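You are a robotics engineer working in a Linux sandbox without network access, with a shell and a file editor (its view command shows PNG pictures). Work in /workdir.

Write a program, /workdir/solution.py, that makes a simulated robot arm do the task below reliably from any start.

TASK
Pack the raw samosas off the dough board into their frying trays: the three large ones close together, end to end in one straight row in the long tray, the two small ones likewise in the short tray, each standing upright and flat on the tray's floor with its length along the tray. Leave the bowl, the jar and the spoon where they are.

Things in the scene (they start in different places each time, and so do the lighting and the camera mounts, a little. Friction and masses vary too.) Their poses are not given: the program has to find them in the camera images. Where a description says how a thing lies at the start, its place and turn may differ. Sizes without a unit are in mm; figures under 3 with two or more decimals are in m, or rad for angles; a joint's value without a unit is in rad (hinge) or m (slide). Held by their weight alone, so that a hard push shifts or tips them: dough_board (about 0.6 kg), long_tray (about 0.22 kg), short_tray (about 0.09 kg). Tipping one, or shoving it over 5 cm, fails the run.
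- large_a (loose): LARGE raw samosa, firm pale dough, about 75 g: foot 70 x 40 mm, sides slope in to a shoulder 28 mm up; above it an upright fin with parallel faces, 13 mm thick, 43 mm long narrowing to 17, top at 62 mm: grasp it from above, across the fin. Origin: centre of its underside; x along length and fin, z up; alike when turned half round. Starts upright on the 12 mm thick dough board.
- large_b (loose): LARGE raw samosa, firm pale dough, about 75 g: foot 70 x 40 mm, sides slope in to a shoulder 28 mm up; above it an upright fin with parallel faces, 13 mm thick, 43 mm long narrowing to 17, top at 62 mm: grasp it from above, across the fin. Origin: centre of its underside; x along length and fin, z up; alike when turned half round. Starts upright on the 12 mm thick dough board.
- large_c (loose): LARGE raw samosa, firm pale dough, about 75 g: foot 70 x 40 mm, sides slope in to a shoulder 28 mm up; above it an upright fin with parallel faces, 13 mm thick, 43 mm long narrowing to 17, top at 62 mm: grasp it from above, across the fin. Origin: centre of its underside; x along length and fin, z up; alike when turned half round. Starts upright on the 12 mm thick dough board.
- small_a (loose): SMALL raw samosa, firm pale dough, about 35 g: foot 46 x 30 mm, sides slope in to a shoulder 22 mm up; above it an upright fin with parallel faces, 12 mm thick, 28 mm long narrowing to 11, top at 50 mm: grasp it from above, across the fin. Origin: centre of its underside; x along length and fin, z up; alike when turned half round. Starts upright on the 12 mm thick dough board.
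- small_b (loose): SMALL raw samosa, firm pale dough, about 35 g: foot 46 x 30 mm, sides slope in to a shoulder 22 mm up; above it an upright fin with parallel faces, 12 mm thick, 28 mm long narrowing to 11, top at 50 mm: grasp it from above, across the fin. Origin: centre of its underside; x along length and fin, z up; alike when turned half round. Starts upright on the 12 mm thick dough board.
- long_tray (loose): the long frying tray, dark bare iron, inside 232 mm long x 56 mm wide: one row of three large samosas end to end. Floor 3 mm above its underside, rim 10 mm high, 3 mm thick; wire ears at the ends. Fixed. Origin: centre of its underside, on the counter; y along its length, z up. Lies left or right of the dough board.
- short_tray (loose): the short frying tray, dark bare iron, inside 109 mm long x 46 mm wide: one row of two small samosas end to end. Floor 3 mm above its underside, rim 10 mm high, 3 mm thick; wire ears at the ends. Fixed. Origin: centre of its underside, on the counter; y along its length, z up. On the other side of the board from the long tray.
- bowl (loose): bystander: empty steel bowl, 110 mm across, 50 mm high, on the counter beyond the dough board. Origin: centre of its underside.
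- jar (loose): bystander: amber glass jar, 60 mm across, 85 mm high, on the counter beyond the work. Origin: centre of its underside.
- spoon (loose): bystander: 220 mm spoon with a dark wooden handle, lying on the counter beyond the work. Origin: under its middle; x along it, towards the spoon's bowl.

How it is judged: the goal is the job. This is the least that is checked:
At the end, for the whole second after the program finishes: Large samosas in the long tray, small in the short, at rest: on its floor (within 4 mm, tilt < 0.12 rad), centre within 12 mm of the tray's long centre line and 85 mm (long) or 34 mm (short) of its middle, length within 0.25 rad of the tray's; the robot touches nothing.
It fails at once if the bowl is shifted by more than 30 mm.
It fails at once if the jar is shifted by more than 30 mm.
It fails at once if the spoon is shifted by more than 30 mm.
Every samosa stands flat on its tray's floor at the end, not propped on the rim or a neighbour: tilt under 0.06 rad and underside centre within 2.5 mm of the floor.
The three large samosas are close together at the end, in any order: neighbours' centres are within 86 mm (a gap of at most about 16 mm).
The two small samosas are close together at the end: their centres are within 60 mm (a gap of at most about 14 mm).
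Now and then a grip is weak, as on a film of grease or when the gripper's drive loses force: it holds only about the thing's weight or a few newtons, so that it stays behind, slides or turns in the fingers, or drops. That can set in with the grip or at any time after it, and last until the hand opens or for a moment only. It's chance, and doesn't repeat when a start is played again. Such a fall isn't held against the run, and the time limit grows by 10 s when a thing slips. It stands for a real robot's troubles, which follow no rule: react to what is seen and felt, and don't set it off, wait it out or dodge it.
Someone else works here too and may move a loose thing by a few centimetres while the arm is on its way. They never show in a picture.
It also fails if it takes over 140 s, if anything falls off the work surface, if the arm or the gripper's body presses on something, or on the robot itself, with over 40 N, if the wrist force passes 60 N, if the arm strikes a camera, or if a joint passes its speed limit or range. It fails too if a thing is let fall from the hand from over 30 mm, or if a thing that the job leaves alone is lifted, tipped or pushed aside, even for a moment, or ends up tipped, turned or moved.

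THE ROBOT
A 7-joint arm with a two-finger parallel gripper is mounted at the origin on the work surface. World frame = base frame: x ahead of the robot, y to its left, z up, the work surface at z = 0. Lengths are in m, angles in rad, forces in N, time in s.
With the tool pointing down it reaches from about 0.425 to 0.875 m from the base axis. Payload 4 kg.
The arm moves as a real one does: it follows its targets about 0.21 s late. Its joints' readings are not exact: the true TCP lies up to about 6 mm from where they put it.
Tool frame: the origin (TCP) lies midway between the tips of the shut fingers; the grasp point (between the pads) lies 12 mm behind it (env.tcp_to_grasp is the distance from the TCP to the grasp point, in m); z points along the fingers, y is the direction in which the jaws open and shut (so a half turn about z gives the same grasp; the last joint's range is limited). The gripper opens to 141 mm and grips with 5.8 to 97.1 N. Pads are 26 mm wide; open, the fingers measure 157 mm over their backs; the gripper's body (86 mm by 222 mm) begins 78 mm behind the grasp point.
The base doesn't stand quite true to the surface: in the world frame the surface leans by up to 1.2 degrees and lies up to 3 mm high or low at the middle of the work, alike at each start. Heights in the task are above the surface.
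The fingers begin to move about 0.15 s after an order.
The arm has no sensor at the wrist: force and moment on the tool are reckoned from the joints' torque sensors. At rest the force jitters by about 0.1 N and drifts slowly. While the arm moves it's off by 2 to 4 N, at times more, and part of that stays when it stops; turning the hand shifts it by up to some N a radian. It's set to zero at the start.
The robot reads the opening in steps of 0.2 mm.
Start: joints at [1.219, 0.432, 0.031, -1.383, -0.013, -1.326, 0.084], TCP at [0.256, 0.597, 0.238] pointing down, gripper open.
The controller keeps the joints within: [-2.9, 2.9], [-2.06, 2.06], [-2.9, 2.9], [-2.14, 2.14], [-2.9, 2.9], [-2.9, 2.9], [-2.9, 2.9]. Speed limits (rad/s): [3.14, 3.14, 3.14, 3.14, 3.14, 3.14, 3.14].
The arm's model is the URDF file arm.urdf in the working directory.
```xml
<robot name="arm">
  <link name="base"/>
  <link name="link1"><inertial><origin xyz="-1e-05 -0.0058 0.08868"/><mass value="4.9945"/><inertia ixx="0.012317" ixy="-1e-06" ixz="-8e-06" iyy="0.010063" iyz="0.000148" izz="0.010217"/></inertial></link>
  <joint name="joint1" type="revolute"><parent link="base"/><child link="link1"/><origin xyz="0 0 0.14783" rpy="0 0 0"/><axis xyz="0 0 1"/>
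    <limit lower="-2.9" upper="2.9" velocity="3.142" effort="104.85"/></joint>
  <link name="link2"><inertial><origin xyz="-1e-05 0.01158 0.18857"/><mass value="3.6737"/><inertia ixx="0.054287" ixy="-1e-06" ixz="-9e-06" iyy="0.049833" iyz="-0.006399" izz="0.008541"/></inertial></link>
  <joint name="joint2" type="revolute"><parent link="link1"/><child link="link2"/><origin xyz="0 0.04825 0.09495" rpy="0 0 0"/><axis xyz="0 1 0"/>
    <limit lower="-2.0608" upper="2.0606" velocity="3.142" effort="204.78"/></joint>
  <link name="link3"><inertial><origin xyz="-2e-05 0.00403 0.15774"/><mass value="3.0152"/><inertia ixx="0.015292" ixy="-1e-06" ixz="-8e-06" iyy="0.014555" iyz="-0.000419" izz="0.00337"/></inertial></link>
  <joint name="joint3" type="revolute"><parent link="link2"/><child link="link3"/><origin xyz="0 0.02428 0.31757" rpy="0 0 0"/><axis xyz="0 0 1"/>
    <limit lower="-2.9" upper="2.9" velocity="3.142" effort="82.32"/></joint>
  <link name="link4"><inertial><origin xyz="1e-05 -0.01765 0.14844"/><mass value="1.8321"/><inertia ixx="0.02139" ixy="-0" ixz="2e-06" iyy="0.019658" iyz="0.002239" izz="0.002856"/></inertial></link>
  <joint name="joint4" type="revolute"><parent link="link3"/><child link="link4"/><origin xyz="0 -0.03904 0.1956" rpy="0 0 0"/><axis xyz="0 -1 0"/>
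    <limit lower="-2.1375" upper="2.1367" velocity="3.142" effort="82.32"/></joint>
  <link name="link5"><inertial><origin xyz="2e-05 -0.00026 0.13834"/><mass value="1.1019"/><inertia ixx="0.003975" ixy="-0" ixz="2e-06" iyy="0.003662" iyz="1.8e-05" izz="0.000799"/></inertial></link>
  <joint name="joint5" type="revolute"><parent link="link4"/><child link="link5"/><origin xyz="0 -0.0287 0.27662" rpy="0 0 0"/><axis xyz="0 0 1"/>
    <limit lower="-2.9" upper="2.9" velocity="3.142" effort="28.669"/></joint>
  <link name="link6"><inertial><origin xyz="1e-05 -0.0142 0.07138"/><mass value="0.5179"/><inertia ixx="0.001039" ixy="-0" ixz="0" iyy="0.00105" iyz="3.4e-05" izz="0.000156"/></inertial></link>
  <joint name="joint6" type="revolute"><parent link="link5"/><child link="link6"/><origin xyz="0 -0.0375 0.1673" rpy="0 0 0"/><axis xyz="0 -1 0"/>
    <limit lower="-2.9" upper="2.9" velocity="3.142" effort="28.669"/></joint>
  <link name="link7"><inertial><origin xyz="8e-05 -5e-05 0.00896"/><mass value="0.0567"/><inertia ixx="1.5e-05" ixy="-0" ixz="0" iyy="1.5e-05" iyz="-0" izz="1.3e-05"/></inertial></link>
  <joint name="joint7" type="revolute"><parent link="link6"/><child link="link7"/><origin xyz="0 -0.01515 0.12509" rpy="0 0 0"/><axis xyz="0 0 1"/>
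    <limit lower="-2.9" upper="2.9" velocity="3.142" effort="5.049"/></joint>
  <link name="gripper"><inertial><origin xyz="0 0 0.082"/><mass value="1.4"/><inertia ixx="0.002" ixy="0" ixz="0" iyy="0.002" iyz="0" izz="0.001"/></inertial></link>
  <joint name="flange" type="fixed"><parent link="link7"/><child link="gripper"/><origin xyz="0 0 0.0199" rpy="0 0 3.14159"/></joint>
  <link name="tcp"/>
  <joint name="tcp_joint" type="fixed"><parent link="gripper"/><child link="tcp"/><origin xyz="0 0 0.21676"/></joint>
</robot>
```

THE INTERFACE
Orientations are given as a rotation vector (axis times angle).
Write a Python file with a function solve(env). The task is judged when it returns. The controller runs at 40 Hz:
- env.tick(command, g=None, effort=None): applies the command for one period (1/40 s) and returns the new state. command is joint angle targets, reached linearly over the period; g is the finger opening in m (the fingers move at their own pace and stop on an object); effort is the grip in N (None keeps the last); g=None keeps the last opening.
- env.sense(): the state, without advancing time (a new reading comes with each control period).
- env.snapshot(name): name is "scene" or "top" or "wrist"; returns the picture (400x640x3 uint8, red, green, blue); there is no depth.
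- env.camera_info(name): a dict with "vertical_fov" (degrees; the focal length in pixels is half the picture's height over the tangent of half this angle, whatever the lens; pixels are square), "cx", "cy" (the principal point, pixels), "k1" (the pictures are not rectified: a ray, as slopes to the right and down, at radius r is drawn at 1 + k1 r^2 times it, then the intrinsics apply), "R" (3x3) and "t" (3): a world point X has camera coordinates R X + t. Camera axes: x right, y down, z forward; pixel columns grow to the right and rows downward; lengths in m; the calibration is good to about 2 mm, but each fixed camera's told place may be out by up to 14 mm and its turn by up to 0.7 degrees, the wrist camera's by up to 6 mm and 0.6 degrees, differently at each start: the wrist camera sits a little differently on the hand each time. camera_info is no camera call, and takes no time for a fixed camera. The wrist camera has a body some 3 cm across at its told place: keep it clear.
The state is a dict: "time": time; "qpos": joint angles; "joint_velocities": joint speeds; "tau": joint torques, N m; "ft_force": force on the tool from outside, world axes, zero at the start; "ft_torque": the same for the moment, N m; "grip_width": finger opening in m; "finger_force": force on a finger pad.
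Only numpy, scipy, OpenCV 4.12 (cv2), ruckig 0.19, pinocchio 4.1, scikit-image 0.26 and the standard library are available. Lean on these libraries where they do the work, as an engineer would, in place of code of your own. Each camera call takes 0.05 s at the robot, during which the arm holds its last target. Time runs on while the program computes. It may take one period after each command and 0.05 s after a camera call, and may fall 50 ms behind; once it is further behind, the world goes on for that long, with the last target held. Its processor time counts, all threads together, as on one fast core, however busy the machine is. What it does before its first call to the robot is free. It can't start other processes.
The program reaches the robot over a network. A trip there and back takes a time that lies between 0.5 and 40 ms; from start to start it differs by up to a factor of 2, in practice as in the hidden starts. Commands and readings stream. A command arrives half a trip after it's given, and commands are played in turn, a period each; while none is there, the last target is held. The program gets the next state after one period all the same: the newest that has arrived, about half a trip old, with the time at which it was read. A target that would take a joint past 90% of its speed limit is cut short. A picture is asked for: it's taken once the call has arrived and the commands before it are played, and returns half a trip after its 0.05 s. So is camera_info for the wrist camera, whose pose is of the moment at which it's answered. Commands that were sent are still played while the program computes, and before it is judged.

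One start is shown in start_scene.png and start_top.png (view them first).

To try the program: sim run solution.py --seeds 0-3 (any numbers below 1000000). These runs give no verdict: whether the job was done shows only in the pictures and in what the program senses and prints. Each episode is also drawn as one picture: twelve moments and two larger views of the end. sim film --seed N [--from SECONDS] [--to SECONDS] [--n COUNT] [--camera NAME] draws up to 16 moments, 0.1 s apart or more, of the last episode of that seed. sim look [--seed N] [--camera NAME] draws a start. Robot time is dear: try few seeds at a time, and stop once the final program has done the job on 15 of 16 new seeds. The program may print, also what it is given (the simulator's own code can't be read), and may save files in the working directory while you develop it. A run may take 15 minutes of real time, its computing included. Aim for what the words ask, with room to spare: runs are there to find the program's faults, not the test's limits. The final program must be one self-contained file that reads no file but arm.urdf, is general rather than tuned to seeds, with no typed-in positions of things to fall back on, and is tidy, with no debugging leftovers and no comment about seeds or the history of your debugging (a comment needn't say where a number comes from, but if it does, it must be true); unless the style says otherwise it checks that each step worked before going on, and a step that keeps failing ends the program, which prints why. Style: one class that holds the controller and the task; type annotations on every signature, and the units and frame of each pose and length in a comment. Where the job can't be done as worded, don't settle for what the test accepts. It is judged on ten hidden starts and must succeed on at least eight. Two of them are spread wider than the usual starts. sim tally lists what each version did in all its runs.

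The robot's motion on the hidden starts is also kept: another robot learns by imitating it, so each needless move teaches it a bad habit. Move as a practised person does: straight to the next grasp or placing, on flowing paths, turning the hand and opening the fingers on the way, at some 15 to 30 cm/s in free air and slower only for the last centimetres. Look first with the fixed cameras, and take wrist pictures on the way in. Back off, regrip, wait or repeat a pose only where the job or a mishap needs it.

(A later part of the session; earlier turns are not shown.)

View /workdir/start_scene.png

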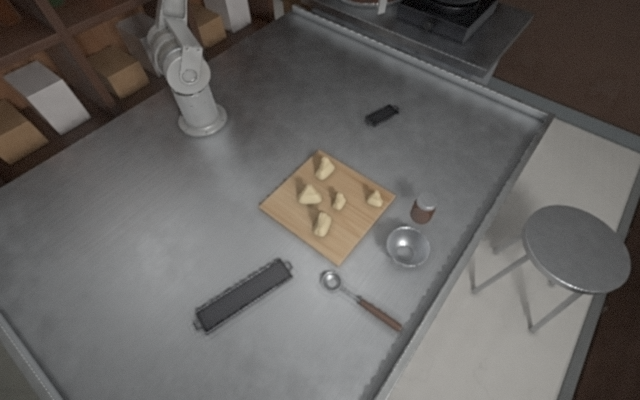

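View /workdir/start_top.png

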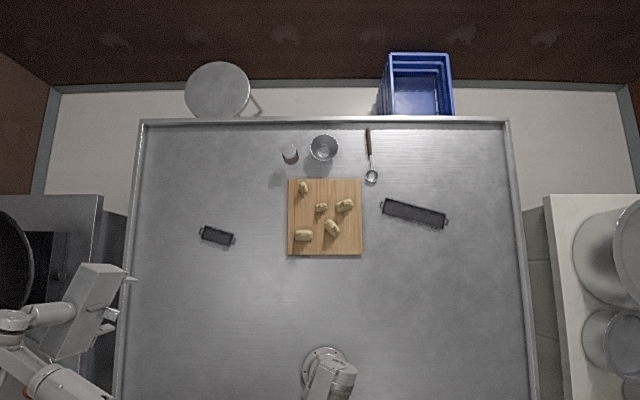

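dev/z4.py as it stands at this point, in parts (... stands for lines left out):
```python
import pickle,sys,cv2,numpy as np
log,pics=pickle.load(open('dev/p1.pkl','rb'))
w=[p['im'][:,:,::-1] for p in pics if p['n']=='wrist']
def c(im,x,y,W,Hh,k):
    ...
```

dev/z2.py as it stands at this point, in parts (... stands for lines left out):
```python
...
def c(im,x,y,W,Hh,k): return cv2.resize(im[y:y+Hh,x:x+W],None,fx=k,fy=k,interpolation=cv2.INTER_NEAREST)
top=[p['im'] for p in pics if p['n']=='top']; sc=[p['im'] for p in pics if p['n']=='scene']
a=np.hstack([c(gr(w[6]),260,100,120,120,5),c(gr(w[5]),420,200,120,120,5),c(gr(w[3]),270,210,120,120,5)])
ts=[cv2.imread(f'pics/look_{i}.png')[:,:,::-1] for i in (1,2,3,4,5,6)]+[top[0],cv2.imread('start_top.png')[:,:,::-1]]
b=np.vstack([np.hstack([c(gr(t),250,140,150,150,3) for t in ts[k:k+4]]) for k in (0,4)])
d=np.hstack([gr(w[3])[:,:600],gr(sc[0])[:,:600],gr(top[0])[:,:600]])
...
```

```bash
cd /workdir; cat > solution.py <<'E'
"""Pack five raw samosas from the dough board into their two frying trays.

The top camera gives a rough map. Wrist pictures taken on the way in refine it, by fitting the
outlines of the known shapes. Each samosa is gripped by its fin, set down by touch and checked.

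Lengths are in m, angles in rad, forces in N and times in s, unless a comment says otherwise.
A pose is a 4x4 matrix. Frames:
  world   the robot's base: x ahead, y left, z up.
  hand    the tool frame turned half round its x axis: origin at the TCP, x towards the wrist
          camera, y along the jaws' travel, z up the fingers.
  samosa  origin at the centre of its underside, x along its length, z up.
  tray    origin at the centre of its underside, x along its length away from the board, z up.
  camera  x right, y down, z forward.
"""
from __future__ import annotations

from collections import deque
from types import SimpleNamespace as Record
from typing import Any, Callable, Sequence

import cv2
import numpy as np
import pinocchio as pin
from ruckig import InputParameter, OutputParameter, Ruckig, RuckigError, Synchronization

Array = np.ndarray

MM = 1e-3
PERIOD = 1 / 40
JOINT_LIMITS = np.array([2.9, 2.06, 2.9, 2.14, 2.9, 2.9, 2.9]) - 0.02  # rad, with a margin
TOOL_TO_HAND = np.diag([1.0, -1.0, -1.0, 1.0])

BOARD_TOP = 12 * MM  # m above the counter
TRAY_FLOOR = 3 * MM  # m above the counter
CRUISE = 135 * MM  # m, TCP above the counter: a carried samosa clears the jar
GATE = 45 * MM  # m above the goal: the hand goes lower only when it is lined up
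OPENING = 38 * MM  # m between the pads, to pass over a fin
WIDE_OPENING = 56 * MM  # m, for a samosa that may stand tilted
GRIP = 20.0  # N
TRAVEL_SPEED = 0.26  # m/s, level
LIFT_SPEED = 0.2  # m/s
ENTRY_SPEED = 0.09  # m/s, below the gate
TOUCH_SPEED = 0.02  # m/s, feeling for the floor
TOUCH_FORCE = 2.5  # N
BUMP_FORCE = 15.0  # N
MAX_MISHAPS = 4  # in a row
MAP_CELL = 3 * MM  # m per cell of the map made from a fixed camera
MAP_CORNER = np.array([0.28, -0.66])  # m, world xy: the map covers the arm's reach
MAP_SIZE = (200, 440)  # cells along world x and y
SHRINK = 4  # pixels per cell in the coarse search


# ---------------------------------------------------------------------------------- geometry

def make_pose(position: Sequence[float], yaw: float = 0.0, pitch: float = 0.0, roll: float = 0.0) -> Array:
    """Pose from a position (m) and z-y-x Euler angles (rad), in the frame they are given in."""
    pose = np.eye(4)
    pose[:3, :3] = pin.rpy.rpyToMatrix(float(roll), float(pitch), float(yaw))
    pose[:3, 3] = position
    return pose


def nudge(pose: Array, step: Array) -> Array:
    """The pose after a step (m x 3, rad x 3) in its own frame."""
    return pose @ pin.SE3(pin.exp3(step[3:]), step[:3]).homogeneous


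def transform(pose: Array, points: Array) -> Array:
    """Points (m) given in the pose's own frame, in its parent frame."""
    return points @ pose[:3, :3].T + pose[:3, 3]


def yaw_of(pose: Array) -> float:
    """Heading (rad) of the pose's x axis in its parent frame."""
    return float(np.arctan2(pose[1, 0], pose[0, 0]))


def wrap(angle: float, turn: float = 2 * np.pi) -> float:
    """The equal of the angle (rad), modulo a turn, that is nearest to zero."""
    return (angle + turn / 2) % turn - turn / 2


def distance(a: Array, b: Array) -> float:
    """Level distance (m) between two world poses."""
    return float(np.linalg.norm(a[:2, 3] - b[:2, 3]))


def box(xs: Sequence[float], ys: Sequence[float], zs: Sequence[float]) -> Array:
    """All corners with these coordinates: mm in, m out, in one frame."""
    return MM * np.array([(x, y, z) for x in xs for y in ys for z in zs], float)


def ring(length: float, width: float, z: float) -> Array:
    """A samosa's rounded cross-section: mm in, m out, samosa frame."""
    angle = np.linspace(0, 2 * np.pi, 24, endpoint=False)
    unit = np.c_[np.cos(angle), np.sin(angle)]
    rounded = np.sign(unit) * abs(unit) ** 0.6 * [length / 2, width / 2]
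    return MM * np.c_[rounded, np.full(len(angle), z)]


def make_kind(name: str, count: int, foot: tuple[float, float], shoulder: float,
              fin: tuple[float, float, float], top: float, inside: tuple[float, float]) -> Record:
    """One size of samosa and its tray: mm in, m out; convex parts in the samosa and tray frames."""
    (length, width), (root, tip, thick) = foot, fin
    body = np.vstack([ring(length, width, 2.4), ring(length - 2, width - 2, 0), ring(root + 3, thick + 3, shoulder),
                      box([-length / 2 - 0.7, length / 2 + 0.7], [0], [3])])
    blade = np.vstack([box([-root / 2, root / 2], [-thick / 2, thick / 2], [shoulder]),
                       box([1 - tip / 2, tip / 2 - 1], [-thick / 2, thick / 2], [top - 3]),
                       box([-root / 2 - 1.5, root / 2 + 1.5], [0], [shoulder]), box([-tip / 2, tip / 2], [0], [top - 2])])
    outer = np.array(inside) / 2 + 3
    return Record(name=name, count=count, length=length * MM, width=width * MM, thick=thick * MM, top=top * MM,
                  grasp=(shoulder + 6) * MM, parts=[body, blade], inside=MM * np.array(inside),
                  tray_parts=[box([-outer[0], outer[0]], [-outer[1], outer[1]], [0, 10])])


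LARGE = make_kind("large", 3, (70, 40), 28, (43, 17, 13), 62, (232, 56))
SMALL = make_kind("small", 2, (46, 30), 22, (28, 11, 12), 50, (109, 46))

# The left finger as the wrist camera sees it: m, hand frame, y counted from the pad's face.
FINGER_PARTS = [np.vstack([box([-13, 13], [0, 8], [0]), box([-13, 13], [0, 14.5], [90])]),
                box([-26, 26], [-1, 38], [90, 120])]
FINGER_EDGES = MM * np.array([
    [(12.6, 7.9, 0), (12.6, 12.6, 65)],  # back of the finger
    [(12.6, 3.5, 0), (12.6, 7.5, 0)],  # tip
    [(13, 0, 2.4), (-13, 0, 2.4)],  # pad, lower edge
    [(-13, 0, 2.4), (-13, 0, 40)],  # pad, far edge
    [(13, 0, 54.2), (-2, 0, 54.2)],  # pad, upper edge
    [(25.8, 7, 98.6), (25.8, 36, 98.6)],  # green carriage, lower edge
    [(25.8, 36.8, 99), (25.8, 37.1, 103.5)],  # green carriage, outer edge
])
CARRIAGE_CORNER = MM * np.array([25.8, 36.7, 98.6])
GRIPPER_BODY = box([-43, 43], np.linspace(-70, 70, 9), [129])  # m, hand frame


def both_fingers(points: Array, opening: float) -> list[Array]:
    """Points of the left finger as those of the left and the right one (m, hand frame)."""
    left = points + [0, opening / 2, 0]
    return [left, left * [1, -1, 1]]


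# ------------------------------------------------------------------------------------ vision
# A view holds a picture, its camera's world pose, and its lens (focal and centre in pixels).

def project(view: Record, points: Array) -> Array:
    """Pixels at which world points (m) are drawn."""
    local = (points - view.pose[:3, 3]) @ view.pose[:3, :3]
    slope = np.clip(local[..., :2] / np.maximum(local[..., 2:], 0.02), -1.2, 1.2)
    return view.centre + view.focal * slope * (1 + view.k1 * (slope ** 2).sum(-1, keepdims=True))


def back_project(view: Record, pixel: Array, z: float) -> Array:
    """World point (m) at world height z (m) that is drawn at a pixel."""
    drawn = slope = (pixel - view.centre) / view.focal
    for _ in range(5):
        slope = drawn / (1 + view.k1 * min(slope @ slope, 1.5))
    ray = view.pose[:3, :3] @ np.append(slope, 1.0)
    return view.pose[:3, 3] + ray * (z - view.pose[2, 3]) / ray[2]


def paint(shape: tuple[int, ...], parts: Sequence[Array]) -> Array:
    """Mask of the convex hulls of some sets of pixels."""
    mask = np.zeros(shape[:2], np.uint8)
    for pixels in parts:
        cv2.fillConvexPoly(mask, cv2.convexHull(np.round(16 * pixels).astype(np.int32)), 1, shift=4)
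    return mask


def silhouette(view: Record, parts: Sequence[Array], pose: Array) -> Array:
    """Mask of a shape at a world pose."""
    return paint(view.image.shape, [project(view, transform(pose, part)) for part in parts])


def grow(mask: Array, pixels: int) -> Array:
    """The mask, wider by some pixels all round."""
    return cv2.dilate(mask, np.ones((2 * pixels + 1,) * 2, np.uint8))


def lookup(mask: Array, pixels: Array, outside: int) -> Array:
    """Whether the mask is set at some pixels, with a given value beyond its border."""
    return cv2.remap(mask, pixels[None].astype(np.float32), None, cv2.INTER_NEAREST, borderValue=outside)[0] > 0


def learn_colours(pixels: Array) -> Record | None:
    """From RGB pixels that take in steel, wood and dough: a mix of channels that is zero on
    steel and wood, in light or shade, and about equal to the brightness on dough."""
    pixels = pixels.reshape(-1, 3).astype(np.float32)
    pixels = pixels[(pixels.mean(1) > 50) & (pixels.max(1) < 245)]
    yellow = (pixels[:, 0] - pixels[:, 2]) / pixels.mean(1)
    steel, warm = pixels[abs(yellow) < 0.12], pixels[yellow > 0.25]
    if min(len(steel), len(warm)) < 0.03 * len(pixels):
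        return None
    mix = np.cross(warm.mean(0), steel.mean(0))
    for _ in range(2):
        score = warm @ mix * np.sign(mix[1]) / warm.mean(1)
        mix = np.cross(warm[score < np.percentile(score, 80)].mean(0), steel.mean(0))
    mix *= np.sign(mix[1])
    return Record(mix=mix / np.percentile(warm @ mix / warm.mean(1), 97))


def split_colours(view: Record, colours: Record) -> None:
    """Add the view's brightness, its dough signal, and masks of warm colour and of dough."""
    mixed = cv2.transform(view.image.astype(np.float32), np.array([colours.mix, [1, 0, -1], [1 / 3] * 3], np.float32))
    view.light = cv2.extractChannel(mixed, 2)
    view.signal, yellow, light = cv2.split(cv2.GaussianBlur(mixed, (5, 5), 1.0))
    view.warm = (yellow > 0.16 * light + 4).astype(np.uint8)
    view.dough = view.warm & (view.signal > 0.45 * light + 4) & (view.hidden == 0)


def darkness(light: Array, span: int) -> Array:
    """Brightness as a share of that of the surroundings, for patches narrower than a span (pixels)."""
    around = cv2.morphologyEx(cv2.blur(light, (3, 3)), cv2.MORPH_CLOSE, np.ones((span, span), np.uint8))
    return light / (around + 1)


def shrink(image: Array) -> Array:
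    """The image at the coarse search's scale."""
    return cv2.resize(image.astype(np.float32), None, fx=1 / SHRINK, fy=1 / SHRINK, interpolation=cv2.INTER_AREA)


def search(view: Record, evidence: Array, parts: Sequence[Array], poses: Sequence[Array],
           reach: int) -> tuple[float, Array]:
    """Slide a shape by up to reach cells from each of some world poses. Returns the most evidence
    it can cover, and the world pose at which it does; short slides win ties."""
    offsets = np.arange(-reach, reach + 1)
    toll = 0.25 * np.hypot(*np.meshgrid(offsets, offsets))
    best = (-np.inf, poses[0], np.zeros(2))
    for pose in poses:
        cells = [(project(view, transform(pose, part)) + 0.5) / SHRINK - 0.5 for part in parts]
        low = np.floor(np.vstack(cells).min(0))
        size = (np.vstack(cells).max(0) - low).astype(int) + 2
        template = paint(tuple(size[::-1]), [part - low for part in cells]).astype(np.float32)
        window = cv2.warpAffine(evidence, np.c_[np.eye(2), reach - low], tuple(size + 2 * reach), flags=cv2.INTER_NEAREST)
        _, score, _, cell = cv2.minMaxLoc(cv2.matchTemplate(window, template, cv2.TM_CCORR) - toll)
        if score > best[0]:
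            best = (score, pose, SHRINK * (np.array(cell) - reach))
    score, pose, shift = best
    found = pose.copy()
    found[:3, 3] = back_project(view, project(view, pose[:3, 3]) + shift, pose[2, 3])
    return score, found


def sample_edges(view: Record, pose: Array, starts: Array, ends: Array) -> tuple[Array, Array]:
    """Points 3 pixels apart on a shape's edges (m, its own frame), and their normals in the picture."""
    span = project(view, transform(pose, ends)) - project(view, transform(pose, starts))
    length = np.linalg.norm(span, axis=1) + 1e-9
    total = np.cumsum(length)
    along = np.arange(0.0, total[-1], 3.0)
    edge = np.searchsorted(total, along)
    points = ends[edge] - ((total[edge] - along) / length[edge])[:, None] * (ends - starts)[edge]
    return points, (span[:, ::-1] * [1, -1] / length[:, None])[edge]


def outline(view: Record, parts: Sequence[Array], pose: Array, hidden: Array) -> tuple[Array, Array, float]:
    """The visible points (m, own frame) on the outline of a shape at a world pose, their outward
    normals in the picture, and the share of the outline they make up."""
    hulls, samples = [], []
    for part in parts:
        pixels = project(view, transform(pose, part))
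        order = cv2.convexHull(pixels.astype(np.float32), returnPoints=False).ravel()
        hulls.append(pixels[order])
        samples.append(sample_edges(view, pose, part[order], part[np.roll(order, -1)]))
    owner = np.repeat(np.arange(len(parts)), [len(points) for points, _ in samples])
    points, normals = (np.vstack(column) for column in zip(*samples))
    pixels = project(view, transform(pose, points))
    outer = np.ones(len(points), bool)
    for index, hull in enumerate(hulls):
        outward = (np.roll(hull, -1, axis=0) - hull)[:, ::-1] * [1, -1]
        outer &= (owner == index) | (pixels @ outward.T > (hull * outward).sum(1)).any(1)
    seen = outer & ~lookup(hidden, pixels, 1) & ~lookup(hidden, pixels + 3 * normals, 1)
    return points[seen], normals[seen], seen.sum() / max(outer.sum(), 1)


def find_edges(image: Array, pixels: Array, normals: Array, reach: int) -> tuple[Array, Array]:
    """Along each normal: the offset (pixels) and size of the steepest fall of a one-channel
    image, or of the steepest change of a colour image."""
    steps = np.arange(-reach - 2, reach + 3)
    grid = (pixels[:, None] + steps[:, None] * normals[:, None]).astype(np.float32)
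    profile = cv2.remap(image, grid, None, cv2.INTER_LINEAR, borderMode=cv2.BORDER_REPLICATE).astype(np.float32)
    fall = profile[:, :-2] - profile[:, 2:]
    if fall.ndim == 3:
        fall = np.linalg.norm(fall, axis=2)
    best = 1 + np.argmax(fall[:, 1:-1] * np.exp(-0.3 * (steps[2:-2] / reach) ** 2), axis=1)
    before, peak, after = (fall[np.arange(len(best)), best + k] for k in (-1, 0, 1))
    return steps[best + 1] + np.clip((after - before) / np.maximum(4 * peak - 2 * (before + after), 1e-6), -1, 1), peak


def fit(view: Record, image: Array, edges: Callable[[Array], tuple[Array, Array, float]], guess: Array,
        spread: Sequence[float], reaches: Sequence[int], contrast: float) -> Record:
    """Pull a shape's edges onto those of the image, from a world pose that is good to spread
    (m x 3, rad x 3, own frame). Returns the world pose, its spread, the share of the edges in
    sight, and the share of those that agree with the image."""
    prior = np.diag(1 / np.square(spread))
    step = np.zeros(6)
    for reach in reaches:
        pose = nudge(guess, step)
        points, normals, seen = edges(pose)
        if len(points) < 12:
            return Record(pose=guess, spread=np.array(spread), seen=0.0, agree=0.0)
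        moves = np.concatenate([np.zeros((1, len(points), 3)), np.repeat(np.eye(3)[:, None], len(points), 1),
                                np.cross(np.eye(3)[:, None], points)])
        pixels = project(view, transform(pose, points + 1e-5 * moves))
        slopes = ((pixels[1:] - pixels[0]) * normals).sum(2).T / 1e-5
        offsets, strength = find_edges(image, pixels[0], normals, reach)
        misfit = offsets / 2
        for _ in range(3):
            weight = 0.25 * (strength > contrast) / (1 + (misfit / (0.25 * reach)) ** 2)
            information = slopes.T * weight @ slopes + prior
            change = np.linalg.solve(information, slopes.T @ (weight * offsets) - prior @ step)
            misfit = offsets - slopes @ change
        step += change
    return Record(pose=nudge(guess, step), spread=np.sqrt(np.diag(np.linalg.inv(information))), seen=seen,
                  agree=float(np.mean((abs(misfit) < 1.6) & (strength > contrast))))


def fit_samosa(view: Record, kind: Record, guess: Array, spread: Sequence[float], hidden: Array) -> Record:
    """Fit a samosa's outline near a world pose."""
    return fit(view, view.signal, lambda pose: outline(view, kind.parts, pose, hidden), guess, spread, (10, 6, 3, 3), 8.0)


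def fit_hand(view: Record, hand: Array, opening: float) -> Record | None:
    """Where the picture shows the hand, whose world pose would be this if the camera sat as assumed."""
    red, green, blue = cv2.split(cv2.blur(view.image, (3, 3)).astype(np.int16))
    patches = (2 * green - red - blue > 9) & (green > red + 2) & (green < 130)
    patches[:270] = False
    _, labels, stats, _ = cv2.connectedComponentsWithStats(patches.astype(np.uint8))
    largest = sorted(1 + np.argsort(-stats[1:, cv2.CC_STAT_AREA])[:2], key=lambda label: stats[label, 0])
    if len(largest) < 2:
        return None
    corners = []
    for label, side in zip(largest, (1, -1)):
        rows, columns = np.nonzero(labels == label)
        nearest = np.argmin(side * columns + 3 * rows)
        corners.append((columns[nearest], rows[nearest]))
    model = np.array(both_fingers(CARRIAGE_CORNER, opening))
    drawn = [project(view, transform(hand, model + shift)).ravel() for shift in MM * np.eye(4, 3, -1)]
    shift = np.linalg.lstsq((drawn[1:] - drawn[0]).T, np.ravel(corners) - drawn[0], rcond=None)[0]
    if np.linalg.norm(shift) > 14:
        return None
    lines = np.vstack(both_fingers(FINGER_EDGES, opening))
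    return fit(view, view.image, lambda pose: (*sample_edges(view, pose, lines[:, 0], lines[:, 1]), 1.0),
               hand @ make_pose(MM * shift), [4 * MM] * 3 + [0.008] * 3, (6, 4, 3, 2), 8.0)


def flatten(view: Record, image: Array, z: float) -> Array:
    """An image from a fixed camera as a map of the world plane at height z (m)."""
    xy = MAP_CORNER + MAP_CELL * np.moveaxis(np.indices(MAP_SIZE), 0, -1)
    pixels = project(view, np.dstack([xy, np.full(MAP_SIZE, z)]))
    return cv2.remap(image, pixels.astype(np.float32), None, cv2.INTER_LINEAR, borderMode=cv2.BORDER_REPLICATE)


def map_rectangle(contour: Array) -> tuple[Array, Array, float]:
    """Centre (m, world xy), length and width (m), and heading (rad) of a patch of the map."""
    corners = MAP_CORNER + MAP_CELL * cv2.boxPoints(cv2.minAreaRect(contour))[:, ::-1]
    sides = sorted(np.diff(corners[:3], axis=0), key=np.linalg.norm, reverse=True)
    return corners.mean(0), np.linalg.norm(sides, axis=1) + MAP_CELL, float(np.arctan2(sides[0][1], sides[0][0]))


def spot_tray(shade: Array, kind: Record, board: Array) -> Array | None:
    """World pose of the dark patch of the map that is most like a kind's tray; board is world xy (m)."""
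    best, pose = 0.5, None
    for level in (0.45, 0.55, 0.65, 0.75):
        dark = cv2.morphologyEx((shade < level).astype(np.uint8), cv2.MORPH_OPEN, np.ones((7, 7), np.uint8))
        for contour in cv2.findContours(dark, cv2.RETR_EXTERNAL, cv2.CHAIN_APPROX_SIMPLE)[0]:
            centre, size, yaw = map_rectangle(contour)
            filled = cv2.contourArea(contour) * MAP_CELL ** 2 / np.prod(size - MAP_CELL)
            misfit = abs(np.log(size / (kind.inside + 6 * MM))).sum() + 1 - filled
            if misfit < best:
                outward = np.arctan2(*(centre - board)[::-1])
                best, pose = misfit, make_pose([*centre, 0], outward + wrap(yaw - outward, np.pi))
    return pose


def spot_samosas(view: Record) -> list[tuple[float, Array]]:
    """Amount of dough and rough world pose of the lumps that a fixed camera sees, most dough first."""
    warm = cv2.blur(view.warm.astype(np.float32), (3, 3))
    dough = flatten(view, warm * view.signal / (cv2.blur(view.light, (5, 5)) + 10), 0.03)
    peaks = cv2.GaussianBlur(dough, (0, 0), 3) - cv2.GaussianBlur(dough, (0, 0), 9)
    cells = np.moveaxis(np.indices(MAP_SIZE), 0, -1)
    lumps = []
    while peaks.max() > 0.1 and len(lumps) < 8:
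        row, column = np.unravel_index(np.argmax(peaks), MAP_SIZE)
        window = np.s_[max(row - 17, 0):row + 18, max(column - 17, 0):column + 18]
        _, labels = cv2.connectedComponents((peaks[window] > 0.25 * peaks[row, column]).astype(np.uint8))
        lump = labels == labels[min(row, 17), min(column, 17)]
        xy, weight = MAP_CORNER + MAP_CELL * cells[window][lump], peaks[window][lump]
        axis = np.linalg.eigh(np.cov(xy.T, aweights=weight, ddof=0))[1][:, 1]
        lumps.append((float(weight.sum()), make_pose([*np.average(xy, 0, weight), BOARD_TOP], np.arctan2(axis[1], axis[0]))))
        peaks[window][grow(lump.astype(np.uint8), 2) > 0] = 0
    return sorted(lumps, key=lambda lump: -lump[0])


# ----------------------------------------------------------------------- controller and task

class SamosaPacker:
    """The arm's controller, what it knows of the scene, and the packing job.

    A step that goes wrong raises InterruptedError and is tried again. RuntimeError ends the job.
    """

    def __init__(self, env: Any) -> None:
        self.env = env
        self.model = pin.buildModelFromUrdf("arm.urdf")
        self.data = self.model.createData()
        self.tcp = self.model.getFrameId("tcp")
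        self.state = env.sense()
        self.joints = np.array(self.state["qpos"])  # rad, last commanded
        self.opening = OPENING  # m, commanded
        self.forces = deque([0.0] * 12, maxlen=12)  # N, world z, the latest readings
        hand = self.hand_at(self.joints)
        self.level = self.make_planner([*hand[:2, 3], yaw_of(hand), 0, 0], [0.6, 0.6, 4, 2, 2], [4, 4, 25, 12, 12])
        self.upright = self.make_planner([hand[2, 3]], [0.8], [7])
        self.lenses = {name: env.camera_info(name) for name in ("top", "scene", "wrist")}
        self.mount = np.linalg.inv(hand) @ self.told_pose("wrist")  # wrist camera, hand frame
        self.mount_fits = 0
        self.colours: dict[str, Record] = {}
        self.plane = np.zeros(3)  # the counter's world height (m) and its slopes along x and y
        self.plane_cov = np.diag([5 * MM, 0.012, 0.012]) ** 2
        self.board = np.zeros(2)  # m, world xy
        self.trays: list[Record] = []  # kind, pose (world)
        self.samosas: list[Record] = []  # those not in the hand: kind, pose (world), seated, rough
        self.held: Record | None = None  # kind, pose (hand frame), origin (world pose when gripped)

    # -- arm

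    @staticmethod
    def make_planner(start: list[float], acceleration: list[float], jerk: list[float]) -> Record:
        """A jerk-limited trajectory generator at rest; world coordinates in m and rad."""
        axes = len(start)
        task = InputParameter(axes)
        task.current_position = task.target_position = start
        task.max_velocity, task.max_acceleration, task.max_jerk = [LIFT_SPEED] * axes, acceleration, jerk
        return Record(ruckig=Ruckig(axes, PERIOD), task=task, out=OutputParameter(axes), eta=0.0)

    def hand_at(self, joints: Array) -> Array:
        """World pose of the hand at some joint angles (rad)."""
        pin.framesForwardKinematics(self.model, self.data, joints)
        return self.data.oMf[self.tcp].homogeneous @ TOOL_TO_HAND

    def joints_for(self, hand: Array) -> Array:
        """Joint angles (rad) for a world pose of the hand, near the last ones. The third joint
        stays put; at a joint's limit the hand tilts rather than miss its position."""
        joints = self.joints.copy()
        free = np.arange(7) != 2
        weight = np.array([1, 1, 1, 0.05, 0.05, 0.05])
        for _ in range(4):
            now = self.hand_at(joints)
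            error = weight * np.r_[hand[:3, 3] - now[:3, 3], pin.log3(hand[:3, :3] @ now[:3, :3].T)]
            slopes = weight[:, None] * free * pin.computeFrameJacobian(self.model, self.data, joints, self.tcp,
                                                                       pin.LOCAL_WORLD_ALIGNED)
            joints += np.linalg.solve(slopes.T @ slopes + 1e-6 * np.eye(7), slopes.T @ error)
            free &= abs(joints) <= JOINT_LIMITS
            joints = np.clip(joints, -JOINT_LIMITS, JOINT_LIMITS)
        return joints

    @property
    def height(self) -> float:
        """Commanded world height (m) of the TCP."""
        return self.upright.task.current_position[0]

    def step(self, periods: int = 1) -> None:
        """Advance both trajectories by some periods and send the result as one command."""
        for planner in [self.level, self.upright] * periods:
            try:
                planner.ruckig.update(planner.task, planner.out)
            except RuckigError:
                planner.task.synchronization = Synchronization.No
                planner.ruckig.update(planner.task, planner.out)
            planner.out.pass_to_input(planner.task)
            planner.eta = max(planner.out.trajectory.duration - planner.out.time, 0.0)
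        x, y, *angles = self.level.task.current_position
        self.joints = self.joints_for(make_pose([x, y, self.height], *angles))
        self.state = self.env.tick(self.joints, self.opening, GRIP)
        self.forces.append(self.state["ft_force"][2])

    def push(self) -> float:
        """Rise (N) of the upward force on the hand over the last quarter of a second."""
        forces = list(self.forces)
        return float(np.mean(forces[-2:]) - np.median(forces[:6]))

    def run_until(self, done: Callable[[], bool], timeout: float = 8.0) -> bool:
        """Keep moving until done, watching for a bump or a lost samosa. False after the timeout (s)."""
        deadline = self.state["time"] + timeout
        while self.state["time"] < deadline:
            self.step()
            if self.held and self.state["grip_width"] < self.held.kind.thick / 2:
                self.let_go(rough=True)
                raise InterruptedError("the samosa slipped out of the fingers")
            if done():
                return True
            if self.push() > BUMP_FORCE and self.upright.task.current_velocity[0] <= 0:
                self.yield_to_contact()
                raise InterruptedError("the hand bumped into something")
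        return False

    def head_for(self, hand: Array) -> None:
        """Steer the level motion, in a straight line, to a world pose of the hand."""
        task = self.level.task
        roll, pitch, yaw = pin.rpy.matrixToRpy(hand[:3, :3].copy())
        bearing = np.arctan2(hand[1, 3], hand[0, 3])
        way = hand[:2, 3] - task.current_position[:2]
        share = np.maximum(abs(way) / max(np.linalg.norm(way), 1e-6), 0.3)
        task.max_velocity = [*np.maximum(TRAVEL_SPEED * share, np.abs(task.current_velocity[:2])), 1.7, 0.8, 0.8]
        task.target_position = [*hand[:2, 3], bearing + wrap(yaw - bearing), pitch, roll]
        task.synchronization = Synchronization.Phase

    def head_for_height(self, z: float, speed: float) -> None:
        """Steer the TCP to a world height (m) at a speed (m/s)."""
        self.upright.task.target_position, self.upright.task.max_velocity = [z], [speed]

    def yield_to_contact(self) -> None:
        """Stop going down, and take back the part of the way that the arm has yet to follow."""
        task = self.upright.task
        task.current_position = task.target_position = [self.hand_at(self.state["qpos"])[2, 3]]
        task.current_velocity = task.current_acceleration = [0.0]

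    def brake(self) -> None:
        """Bring the level motion to rest."""
        task = self.level.task
        stop = np.array(task.current_position) + 0.3 * np.array(task.current_velocity)
        self.head_for(make_pose([*stop[:2], 0], stop[2]))

    def rise(self) -> None:
        """Start up to cruising height; returns, still moving, when it is safe to go sideways."""
        cruise = CRUISE + self.counter(self.level.task.current_position)
        if self.height < cruise:
            self.head_for_height(cruise, LIFT_SPEED)
            self.run_until(lambda: self.height > cruise - 50 * MM)

    # -- cameras

    def told_pose(self, name: str) -> Array:
        """World pose of a camera as the robot told it at the start."""
        lens = self.lenses[name]
        return pin.SE3(np.array(lens["R"]), np.array(lens["t"])).inverse().homogeneous

    def make_view(self, name: str, image: Array, pose: Array) -> Record:
        """A camera's picture with its lens and its world pose."""
        lens = self.lenses[name]
        return Record(image=image, pose=pose, centre=np.array([lens["cx"], lens["cy"]]), k1=lens["k1"],
                      focal=image.shape[0] / 2 / np.tan(np.radians(lens["vertical_fov"]) / 2),
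                      hidden=np.zeros(image.shape[:2], np.uint8))

    def fixed_view(self, name: str) -> Record:
        """Take a picture with a fixed camera."""
        view = self.make_view(name, self.env.snapshot(name), self.told_pose(name))
        if name not in self.colours:
            colours = learn_colours(cv2.blur(flatten(view, view.image, BOARD_TOP), (3, 3))[::2, ::2])
            if colours is None:
                raise RuntimeError(f"the {name} camera does not show the dough board")
            self.colours[name] = colours
        split_colours(view, self.colours[name])
        return view

    def wrist_view(self) -> Record:
        """Take a wrist picture on the move. The commands on either side of it take longer
        strides, so that the pause in commands hardly shows in the arm's motion."""
        self.step(2)
        before = self.state
        image = self.env.snapshot("wrist")
        after = self.env.sense()
        share = np.clip(1 - 0.05 / max(after["time"] - before["time"], 0.05), 0, 1)
        hand = self.hand_at(before["qpos"] + share * (after["qpos"] - before["qpos"]))
        opening = before["grip_width"] + share * (after["grip_width"] - before["grip_width"])
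        view = self.make_view("wrist", image, hand @ self.mount)
        view.hand = hand  # world pose when the picture was taken
        if self.mount_fits < 3 and abs(opening - OPENING) < MM:
            self.calibrate_mount(view, opening)
        fingers = [side for part in FINGER_PARTS for side in both_fingers(part, opening)]
        view.hidden = grow(silhouette(view, fingers + [GRIPPER_BODY], hand), 4)
        if "wrist" not in self.colours:
            colours = learn_colours(cv2.blur(image, (3, 3))[::4, ::4][view.hidden[::4, ::4] == 0])
            if colours:
                self.colours["wrist"] = colours
        split_colours(view, self.colours.get("wrist", self.colours["top"]))
        self.step(2)
        return view

    def calibrate_mount(self, view: Record, opening: float) -> None:
        """Correct the wrist camera's pose on the hand by where it sees the fingers (opening in m)."""
        found = fit_hand(view, view.hand, opening)
        if found and found.agree > 0.7:
            self.mount_fits += 1
            change = pin.SE3(np.linalg.inv(self.mount) @ np.linalg.inv(found.pose) @ view.pose)
            self.mount = nudge(self.mount, np.r_[change.translation, pin.log3(change.rotation)] / self.mount_fits)
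            view.pose = view.hand @ self.mount

    # -- the scene

    def counter(self, point: Sequence[float]) -> float:
        """World height (m) of the counter under a world point (m)."""
        return float(self.plane @ [1, *(np.asarray(point[:2]) - self.board)])

    def learn_counter(self, point: Array, spread: float) -> None:
        """Kalman update of the counter's plane from a world point on it (m), good to spread (m)."""
        row = np.r_[1, point[:2] - self.board]
        variance = row @ self.plane_cov @ row + spread ** 2
        surprise = point[2] - row @ self.plane
        if surprise ** 2 < 9 * variance:
            gain = self.plane_cov @ row / variance
            self.plane += gain * surprise
            self.plane_cov -= np.outer(gain, row @ self.plane_cov)

    def settle(self, view: Record, found: Record, support: float) -> Array:
        """A fitted world pose, slid along the line of sight to a height (m) above the counter."""
        pose = found.pose.copy()
        self.learn_counter(pose[:3, 3] - [0, 0, support], np.hypot(found.spread[2], 3 * MM))
        ray = pose[:3, 3] - view.pose[:3, 3]
        pose[:3, 3] += ray * (self.counter(pose[:3, 3]) + support - pose[2, 3]) / ray[2]
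        return pose

    def survey(self) -> None:
        """Map the board, the trays and the samosas with the top camera."""
        view = self.fixed_view("top")
        patches = cv2.findContours(flatten(view, view.warm, BOARD_TOP), cv2.RETR_EXTERNAL, cv2.CHAIN_APPROX_SIMPLE)[0]
        self.board = map_rectangle(max(patches, key=cv2.contourArea))[0]
        shade = darkness(flatten(view, view.light, 6 * MM), 35)
        for kind in (LARGE, SMALL):
            pose = spot_tray(shade, kind, self.board)
            if pose is None:
                raise RuntimeError(f"the top camera does not show the tray for the {kind.name} samosas")
            self.trays.append(Record(kind=kind, pose=pose))
        kinds = [LARGE] * LARGE.count + [SMALL] * SMALL.count
        self.samosas = [Record(kind=kind, pose=pose, seated=False, rough=False)
                        for kind, (_, pose) in zip(kinds, spot_samosas(view))]

    def observe(self, tray: Record | None = None) -> None:
        """Bring the held samosa, a tray if one is named, and the other samosas up to date from a wrist picture."""
        view = self.wrist_view()
        if self.held:
            self.observe_held(view)
        if tray:
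            self.observe_tray(view, tray)
            self.step()
        self.observe_samosas(view)

    def observe_held(self, view: Record) -> None:
        """Follow the held samosa, which can slide and turn in the plane of the pads."""
        held = self.held
        found = fit_samosa(view, held.kind, view.hand @ held.pose, [2 * MM, MM, 3 * MM, 1e-3, 0.03, 0.02], view.hidden)
        if found.agree > 0.7:
            held.pose = np.linalg.inv(view.hand) @ found.pose
        view.hidden |= grow(silhouette(view, held.kind.parts, view.hand @ held.pose), 4)

    def observe_tray(self, view: Record, tray: Record) -> None:
        """Find a tray near where it was; the samosas seated in it go along."""
        hidden = view.hidden | grow(view.warm, 2)
        shade = darkness(shrink(view.light), 41)
        evidence = np.clip((0.62 - shade) * 10, -1, 1) * (1 - shrink(hidden))
        turned = [tray.pose @ make_pose([0, 0, 0], turn) for turn in np.linspace(-0.3, 0.3, 11)]
        guess = search(view, evidence, tray.kind.tray_parts, turned, 24)[1]
        found = fit(view, -view.light, lambda pose: outline(view, tray.kind.tray_parts, pose, hidden), guess,
                    [10 * MM, 10 * MM, 2 * MM, 1e-3, 1e-3, 0.1], (8, 5, 3, 3), 6.0)
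        tray.in_sight = found.agree > 0.6 and found.seen > 0.15
        if tray.in_sight:
            pose = self.settle(view, found, 0.0)
            for samosa in self.row(tray):
                samosa.pose = pose @ np.linalg.inv(tray.pose) @ samosa.pose
            tray.pose = pose

    def observe_samosas(self, view: Record) -> None:
        """Refit the known samosas that are in sight, add unknown ones, and forget those that are gone."""
        left = view.dough.copy()
        missed = []
        for samosa in self.samosas:
            samosa.in_sight = False
            others = [other for other in self.samosas if other is not samosa and other.seated]
            hidden = view.hidden.copy()
            for other in others:
                hidden |= silhouette(view, other.kind.parts, other.pose)
            share = outline(view, samosa.kind.parts, samosa.pose, hidden)[2]
            if share > 0.35 and self.refit(view, samosa, hidden):
                left[grow(silhouette(view, samosa.kind.parts, samosa.pose), 4) > 0] = 0
            else:
                missed.append((samosa, share))
        self.step()
        for found in self.discover(view, left):
            near = [entry for entry in missed if distance(entry[0].pose, found.pose) < 60 * MM]
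            if near:
                old = min(near, key=lambda entry: distance(entry[0].pose, found.pose))[0]
                missed = [entry for entry in missed if entry[0] is not old]
                vars(old).update(vars(found), rough=old.rough)
            else:
                self.samosas.append(found)
        for samosa, share in missed:
            area = silhouette(view, samosa.kind.parts, samosa.pose) & (view.hidden == 0)
            if share > 0.7 and (area & left).sum() < 0.2 * area.sum():
                self.samosas = [other for other in self.samosas if other is not samosa]

    def refit(self, view: Record, samosa: Record, hidden: Array) -> bool:
        """Fit a samosa near its last world pose, and keep the result if it explains the picture."""
        found = fit_samosa(view, samosa.kind, samosa.pose, [10 * MM, 10 * MM, 5 * MM, 1e-3, 1e-3, 0.3], hidden)
        samosa.in_sight = found.agree > 0.75 and found.seen > 0.35
        if samosa.in_sight:
            points, normals, _ = outline(view, samosa.kind.parts, found.pose, hidden)
            on_wood = lookup(view.warm, project(view, transform(found.pose, points)) + 6 * normals, 0).mean() > 0.6
            samosa.pose = self.settle(view, found, BOARD_TOP if on_wood else TRAY_FLOOR)
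        return samosa.in_sight

    def discover(self, view: Record, dough: Array) -> list[Record]:
        """The samosas that explain a mask of dough."""
        found = []
        dough = dough.copy()
        unknown = view.hidden | (view.dough & (dough == 0))
        for _ in range(5):
            _, depth, _, pixel = cv2.minMaxLoc(cv2.distanceTransform(dough, cv2.DIST_L2, 3))
            if depth < 9:
                break
            evidence = shrink((2.0 * dough - 1) * (unknown == 0))
            spot = back_project(view, np.array(pixel), 0.03)
            spot[2] = self.counter(spot) + BOARD_TOP
            poses = [make_pose(spot, yaw) for yaw in np.arange(12) * np.pi / 12]
            guesses = [(*search(view, evidence, kind.parts, poses, 7), kind) for kind in (LARGE, SMALL)]
            self.step()
            for _, pose, kind in sorted(guesses, key=lambda guess: -guess[0]):
                samosa = Record(kind=kind, pose=pose, seated=False, rough=False)
                if self.refit(view, samosa, view.hidden):
                    found.append(samosa)
                    break
            done = grow(silhouette(view, kind.parts, samosa.pose), 4)
            cv2.circle(done, pixel, int(depth) + 4, 1, -1)
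            unknown |= done & dough
            dough[done > 0] = 0
        return found

    def row(self, tray: Record) -> list[Record]:
        """The samosas seated in a tray, the farthest from the board first."""
        seated = [samosa for samosa in self.samosas if samosa.seated and samosa.kind is tray.kind]
        return sorted(seated, key=lambda samosa: -tray.pose[:3, 0] @ samosa.pose[:3, 3])

    def slot(self, tray: Record) -> Array:
        """World pose for the next samosa in a tray: the room that is left is shared out evenly."""
        kind, row = tray.kind, self.row(tray)
        end = kind.inside[0] / 2  # m along the tray, where the free floor ends
        if row:
            end = (np.linalg.inv(tray.pose) @ row[-1].pose)[0, 3] - kind.length / 2
        to_come = kind.count - len(row)
        gap = (end + kind.inside[0] / 2 - to_come * kind.length) / (to_come + 1)
        return tray.pose @ make_pose([end - (min(gap, 6 * MM) if row else gap) - kind.length / 2, 0, TRAY_FLOOR])

    # -- the job

    def approach(self, aim: Callable[[], Array], look: Callable[[], bool]) -> Array:
        """Fly to a world pose of the hand, looking and aiming anew on the way in. Returns that
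        pose, while the hand is coming down its last centimetres."""
        goal = aim()

        def correct() -> float:
            """Look and re-aim; how far (m) the goal moved, infinite if it was not seen."""
            nonlocal goal
            seen, old = look(), goal
            goal = aim()
            self.head_for(goal)
            return distance(old, goal) + 0.03 * abs(wrap(yaw_of(goal) - yaw_of(old))) if seen else np.inf

        self.head_for(goal)
        self.step()
        cruise = CRUISE + self.counter(goal[:3, 3])
        if self.height > cruise + 0.01:
            self.head_for_height(cruise, min((self.height - cruise) / max(self.level.eta - 0.4, 0.1), LIFT_SPEED))
        self.run_until(lambda: self.level.eta < 0.8)
        correct()
        for _ in range(5):
            self.run_until(lambda: self.level.eta < 0.45)
            self.head_for_height(goal[2, 3] + GATE, 0.14)
            self.run_until(lambda: self.level.eta < 0.2 and self.height < goal[2, 3] + GATE + 50 * MM)
            if correct() < 8 * MM:
                self.run_until(lambda: self.level.eta < 0.2)
                self.head_for_height(goal[2, 3] + 5 * MM, ENTRY_SPEED)
                self.run_until(lambda: self.height < goal[2, 3] + 35 * MM)
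                if correct() < 6 * MM:
                    return goal
            far = np.linalg.norm(goal[:2, 3] - self.level.task.current_position[:2]) > 50 * MM
            self.head_for_height(cruise if far else goal[2, 3] + GATE + 10 * MM, LIFT_SPEED)
            self.run_until(lambda: False, 0.15)
        raise InterruptedError("the wrist camera could not make out the goal")

    def grasp_pose(self, samosa: Record, tray: Record) -> Array:
        """World pose of the hand on a samosa's fin: of the two, the one with less turning."""
        position = transform(samosa.pose, np.array([0, 0, samosa.kind.grasp]))
        bearing = np.arctan2(position[1], position[0])
        yaws = [bearing + wrap(yaw_of(samosa.pose) + half - bearing) for half in (0, np.pi)]
        now = self.level.task.current_position[2]
        return make_pose(position, min(yaws, key=lambda yaw: 1.5 * abs(yaw - now) + abs(yaw - yaw_of(tray.pose))
                                       + 10 * (abs(yaw - bearing) > 2.7)))

    def nearest_loose(self, kind: Record, pose: Array) -> Record:
        """The unpacked samosa of a kind that is nearest to a world pose."""
        loose = [samosa for samosa in self.samosas if samosa.kind is kind and not samosa.seated]
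        if not loose:
            raise InterruptedError(f"a {kind.name} samosa is missing")
        return min(loose, key=lambda samosa: distance(samosa.pose, pose))

    def pick(self, tray: Record) -> None:
        """Grip the next samosa for a tray and start to lift it."""
        target = self.nearest_loose(tray.kind, self.slot(tray))
        self.opening = WIDE_OPENING if target.rough else OPENING

        def look() -> bool:
            nonlocal target
            self.observe()
            target = self.nearest_loose(tray.kind, target.pose)
            return target.in_sight

        goal = self.approach(lambda: self.grasp_pose(target, tray), look)
        self.head_for_height(goal[2, 3], ENTRY_SPEED)
        self.run_until(lambda: self.upright.eta < 0.05)
        self.opening = 0.0
        widths = deque([np.inf] * 3, maxlen=3)

        def closed() -> bool:
            widths.append(self.state["grip_width"])
            return widths[0] - widths[-1] < 0.5 * MM and widths[-1] < OPENING - 8 * MM

        self.run_until(closed, 1.2)
        if abs(widths[-1] - target.kind.thick) > 3 * MM:
            target.rough = True
            raise InterruptedError(f"the fingers closed to {widths[-1] / MM:.0f} mm, not on a fin")
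        offset = (np.linalg.inv(self.hand_at(self.state["qpos"])) @ target.pose)[:3, 3]
        self.samosas = [samosa for samosa in self.samosas if samosa is not target]
        self.held = Record(kind=target.kind, pose=make_pose(offset * [1, 0, 1]), origin=target.pose)
        self.rise()

    def let_go(self, rough: bool) -> Record:
        """Open the fingers, and note the samosa as standing below them."""
        pose = self.hand_at(self.state["qpos"]) @ self.held.pose
        samosa = Record(kind=self.held.kind, seated=False, rough=rough,
                        pose=make_pose([*pose[:2, 3], self.counter(pose[:3, 3]) + TRAY_FLOOR], yaw_of(pose)))
        self.samosas.append(samosa)
        self.held, self.opening = None, OPENING
        return samosa

    def place(self, tray: Record) -> None:
        """Set the held samosa down in the tray's next slot, let go, and check how it stands."""
        def look() -> bool:
            self.observe(tray)
            return tray.in_sight

        goal = self.approach(lambda: self.slot(tray) @ np.linalg.inv(self.held.pose), look)
        self.head_for_height(goal[2, 3] - 8 * MM, ENTRY_SPEED)
        self.run_until(lambda: self.height < goal[2, 3] + 12 * MM)
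        self.head_for_height(goal[2, 3] - 8 * MM, TOUCH_SPEED)
        self.run_until(lambda: self.push() > TOUCH_FORCE, 1.5)
        self.yield_to_contact()
        samosa = self.let_go(rough=False)
        if not self.run_until(lambda: self.state["grip_width"] > samosa.kind.thick + 4 * MM, 1.5):
            raise RuntimeError("the fingers do not open")
        self.rise()
        self.observe(tray)
        error = np.linalg.inv(self.slot(tray)) @ samosa.pose
        samosa.seated = bool(samosa.in_sight and abs(error[:2, 3]).max() < 4 * MM and abs(wrap(yaw_of(error), np.pi)) < 0.08)
        if not samosa.seated:
            raise InterruptedError("the samosa does not stand in its place in the tray")

    def recover(self) -> None:
        """After a mishap: get clear, and see how things stand."""
        self.brake()
        if not self.held:
            self.opening = max(self.opening, OPENING)
            self.run_until(lambda: self.state["grip_width"] > OPENING / 2, 1.0)
        self.rise()

    def run(self) -> None:
        """Fill one tray, then the other, and leave the hand above the last."""
        self.survey()
        start = self.hand_at(self.joints)
        mishaps = 0
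        for tray in sorted(self.trays, key=lambda tray: distance(tray.pose, start)):
            while len(self.row(tray)) < tray.kind.count:
                try:
                    if mishaps:
                        self.recover()
                    if not self.held:
                        self.pick(tray)
                    self.place(tray)
                    mishaps = 0
                except InterruptedError as mishap:
                    print(f"{self.state['time']:.1f} s: {mishap}")
                    mishaps += 1
                    if mishaps > MAX_MISHAPS:
                        raise RuntimeError(f"{mishap}, after {mishaps} tries") from mishap
        self.run_until(lambda: self.upright.eta == 0)


def solve(env: Any) -> None:
    """Do the job, and say how it ended."""
    cv2.setNumThreads(1)
    try:
        SamosaPacker(env).run()
        print("All five samosas are packed.")
    except RuntimeError as reason:
        print(f"Stopped: {reason}")
E
cat > dev/t1.py <<'E'
import sys; sys.path.insert(0,'.')
from solution import *
import pickle,glob,time
cv2.setNumThreads(1)
log,pics=pickle.load(open('dev/p1.pkl','rb'))
class Env:
    def __init__(s): s.top=pics[0]['im']
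    def sense(s): return s.st
    def tick(s,*a): return s.st
    def camera_info(s,n): return [p for p in pics if p['n']==n][0]['info']
    def snapshot(s,n): return s.top if n=='top' else s.w
e=Env(); e.st=pics[2]['s']
for f in [f'pics/look_{i}.png' for i in range(1,7)]+['start_top.png',None]:
    e.top=cv2.imread(f)[:,:,::-1].copy() if f else pics[0]['im']
    P=SamosaPacker(e); t=time.process_time(); P.survey(); print(f,round(time.process_time()-t,3),P.board.round(3),[(t.pose[:2,3].round(3),round(yaw_of(t.pose),2)) for t in P.trays])
    print('   ',[(round(a,1),p[:2,3].round(3).tolist(),round(wrap(yaw_of(p),np.pi),2)) for a,p in spot_samosas(P.fixed_view('top'))])
import solution; solution.OPENING=.04
W=[p for p in pics if p['n']=='wrist']
for k in (3,4,5,6,1,2,9,10,13):
    e.st=W[k]['s']; e.w=W[k]['im']; tr=None if k in(3,4,5,6) else P.trays[k<3]
    t=time.process_time(); P.observe(tr); print(k,round(time.process_time()-t,3),P.mount_fits,(P.mount[:3,3]*1e3).round(1),P.plane.round(4))
    if tr: print('  ',tr.in_sight,tr.pose[:3,3].round(4),yaw_of(tr.pose))
    else: print('  ',[(s.kind.name,s.in_sight,(s.pose[:3,3]*1e3).round(1).tolist(),round(wrap(yaw_of(s.pose),np.pi),2)) for s in P.samosas])
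E
python3 dev/t1.py
```

```text
pics/look_1.png 0.053 [ 0.558 -0.   ] [(array([0.476, 0.39 ]), 1.79), (array([ 0.459, -0.251]), -1.83)]
    [(85.7, [0.583, 0.013], -0.2), (80.1, [0.497, -0.052], 1.54), (77.4, [0.585, -0.077], 0.59), (50.7, [0.645, 0.097], 0.38), (46.2, [0.467, 0.022], 0.61), (22.4, [0.771, -0.224], -0.03), (22.0, [0.773, -0.159], -0.03)]
pics/look_2.png 0.03 [ 0.576 -0.03 ] [(array([0.536, 0.342]), 1.59), (array([ 0.598, -0.423]), -1.5)]
    [(99.5, [0.496, 0.002], -0.84), (91.3, [0.605, -0.11], 1.21), (88.7, [0.579, 0.055], -0.7), (44.1, [0.679, -0.045], 1.38), (39.1, [0.831, -0.174], 0.1), (35.5, [0.58, -0.027], 0.8), (24.8, [0.852, -0.238], 0.22), (15.7, [0.802, -0.243], -0.07)]
pics/look_3.png 0.03 [ 0.549 -0.021] [(array([0.469, 0.376]), 1.54), (array([ 0.624, -0.292]), -1.57)]
    [(99.8, [0.469, -0.04], -0.91), (88.5, [0.543, -0.001], 0.97), (78.1, [0.646, -0.04], -0.49), (48.2, [0.551, -0.115], 1.33), (44.8, [0.657, 0.081], -1.57)]
pics/look_4.png 0.031 [ 0.564 -0.003] [(array([ 0.593, -0.299]), -1.36), (array([0.601, 0.28 ]), 1.33)]
    [(103.5, [0.46, -0.007], 1.45), (89.4, [0.579, 0.043], 1.29), (85.3, [0.546, -0.049], -1.23), (47.7, [0.831, -0.16], -0.27), (42.0, [0.659, 0.116], -0.08), (37.8, [0.637, -0.1], 1.38), (36.4, [0.493, -0.098], -1.37), (26.3, [0.833, -0.214], 0.19)]
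pics/look_5.png 0.028 [ 0.551 -0.   ] [(array([0.425, 0.287]), 1.57), (array([ 0.507, -0.248]), -1.57)]
    [(97.2, [0.458, 0.091], -1.36), (80.3, [0.548, 0.011], -1.47), (79.1, [0.643, -0.0], -0.52), (49.8, [0.462, -0.078], -0.42), (37.8, [0.616, -0.065], -0.69)]
pics/look_6.png 0.033 [ 0.556 -0.026] [(array([0.56 , 0.306]), 1.53), (array([ 0.432, -0.252]), -1.57)]
    [(88.5, [0.559, -0.119], 0.41), (85.7, [0.469, 0.032], -0.4), (83.3, [0.565, -0.004], 0.73), (49.3, [0.652, -0.02], 0.94), (38.7, [0.549, 0.07], 0.69), (35.8, [0.794, -0.221], 0.31), (34.7, [0.779, -0.157], 0.21)]
start_top.png 0.029 [ 0.54  -0.027] [(array([ 0.544, -0.36 ]), -1.85), (array([0.472, 0.37 ]), 1.29)]
    [(102.7, [0.471, 0.049], 1.54), (88.3, [0.494, -0.055], 0.62), (81.1, [0.576, -0.101], -1.18), (57.4, [0.644, 0.047], 0.21), (42.2, [0.57, -0.015], -1.3)]
None 0.028 [0.558 0.002] [(array([ 0.584, -0.299]), -1.65), (array([0.438, 0.367]), 1.64)]
    [(101.2, [0.651, -0.053], 1.33), (99.9, [0.55, -0.083], -0.0), (89.8, [0.584, 0.02], 0.95), (52.3, [0.477, 0.093], 0.67), (45.7, [0.64, 0.104], -0.17)]
3 0.039 1 [ 88.8   6.7 195.3] [-0.0015 -0.0001 -0.001 ]
   [('large', np.True_, [642.7, -61.9, 11.3], 1.37), ('large', np.True_, [540.6, -92.9, 11.2], -0.01), ('large', np.True_, [574.6, 13.5, 10.9], 1.01), ('small', np.True_, [464.2, 85.9, 10.5], 0.84), ('small', np.True_, [629.0, 99.1, 10.5], -0.2)]
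4 0.02 1 [ 88.8   6.7 195.3] [-0.001  -0.0014 -0.0015]
   [('large', np.True_, [643.7, -62.5, 10.7], 1.36), ('large', False, [540.6, -92.9, 11.2], -0.01), ('large', np.True_, [575.6, 13.4, 11.0], 1.03), ('small', np.True_, [465.0, 86.3, 11.2], 0.85), ('small', np.True_, [629.7, 99.6, 10.7], -0.2)]
5 0.019 1 [ 88.8   6.7 195.3] [-0.0009 -0.004  -0.0017]
   [('large', False, [643.7, -62.5, 10.7], 1.36), ('large', False, [540.6, -92.9, 11.2], -0.01), ('large', np.True_, [576.0, 13.9, 11.0], 1.03), ('small', np.True_, [465.1, 86.8, 11.5], 0.84), ('small', np.True_, [630.1, 100.1, 10.7], -0.21)]
6 0.019 1 [ 88.8   6.7 195.3] [-0.0007 -0.0063 -0.0015]
   [('large', False, [643.7, -62.5, 10.7], 1.36), ('large', False, [540.6, -92.9, 11.2], -0.01), ('large', np.True_, [576.1, 14.3, 11.1], 1.02), ('small', np.True_, [465.2, 87.3, 11.8], 0.84), ('small', np.True_, [630.3, 100.4, 10.7], -0.21)]
1 0.013 1 [ 88.8   6.7 195.3] [-0.0007 -0.0061 -0.0021]
   True [ 0.427   0.3548 -0.0006] 1.6584326542021701
2 0.013 1 [ 88.8   6.7 195.3] [-0.0007 -0.0059 -0.0026]
   True [ 0.4265  0.3563 -0.0008] 1.6595323757922025
9 0.015 1 [ 88.8   6.7 195.3] [-0.0006 -0.0062 -0.0033]
   True [ 5.706e-01 -2.970e-01  3.000e-04] -1.6416069028737523
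10 0.017 1 [ 88.8   6.7 195.3] [-0.0005 -0.0063 -0.0036]
   True [ 0.5677 -0.3341  0.0006] -1.6400526603872518
13 0.018 2 [ 89.    6.9 195. ] [-0.0004 -0.0066 -0.0043]
   True [ 0.5697 -0.3106  0.0008] -1.6424068782397356
```

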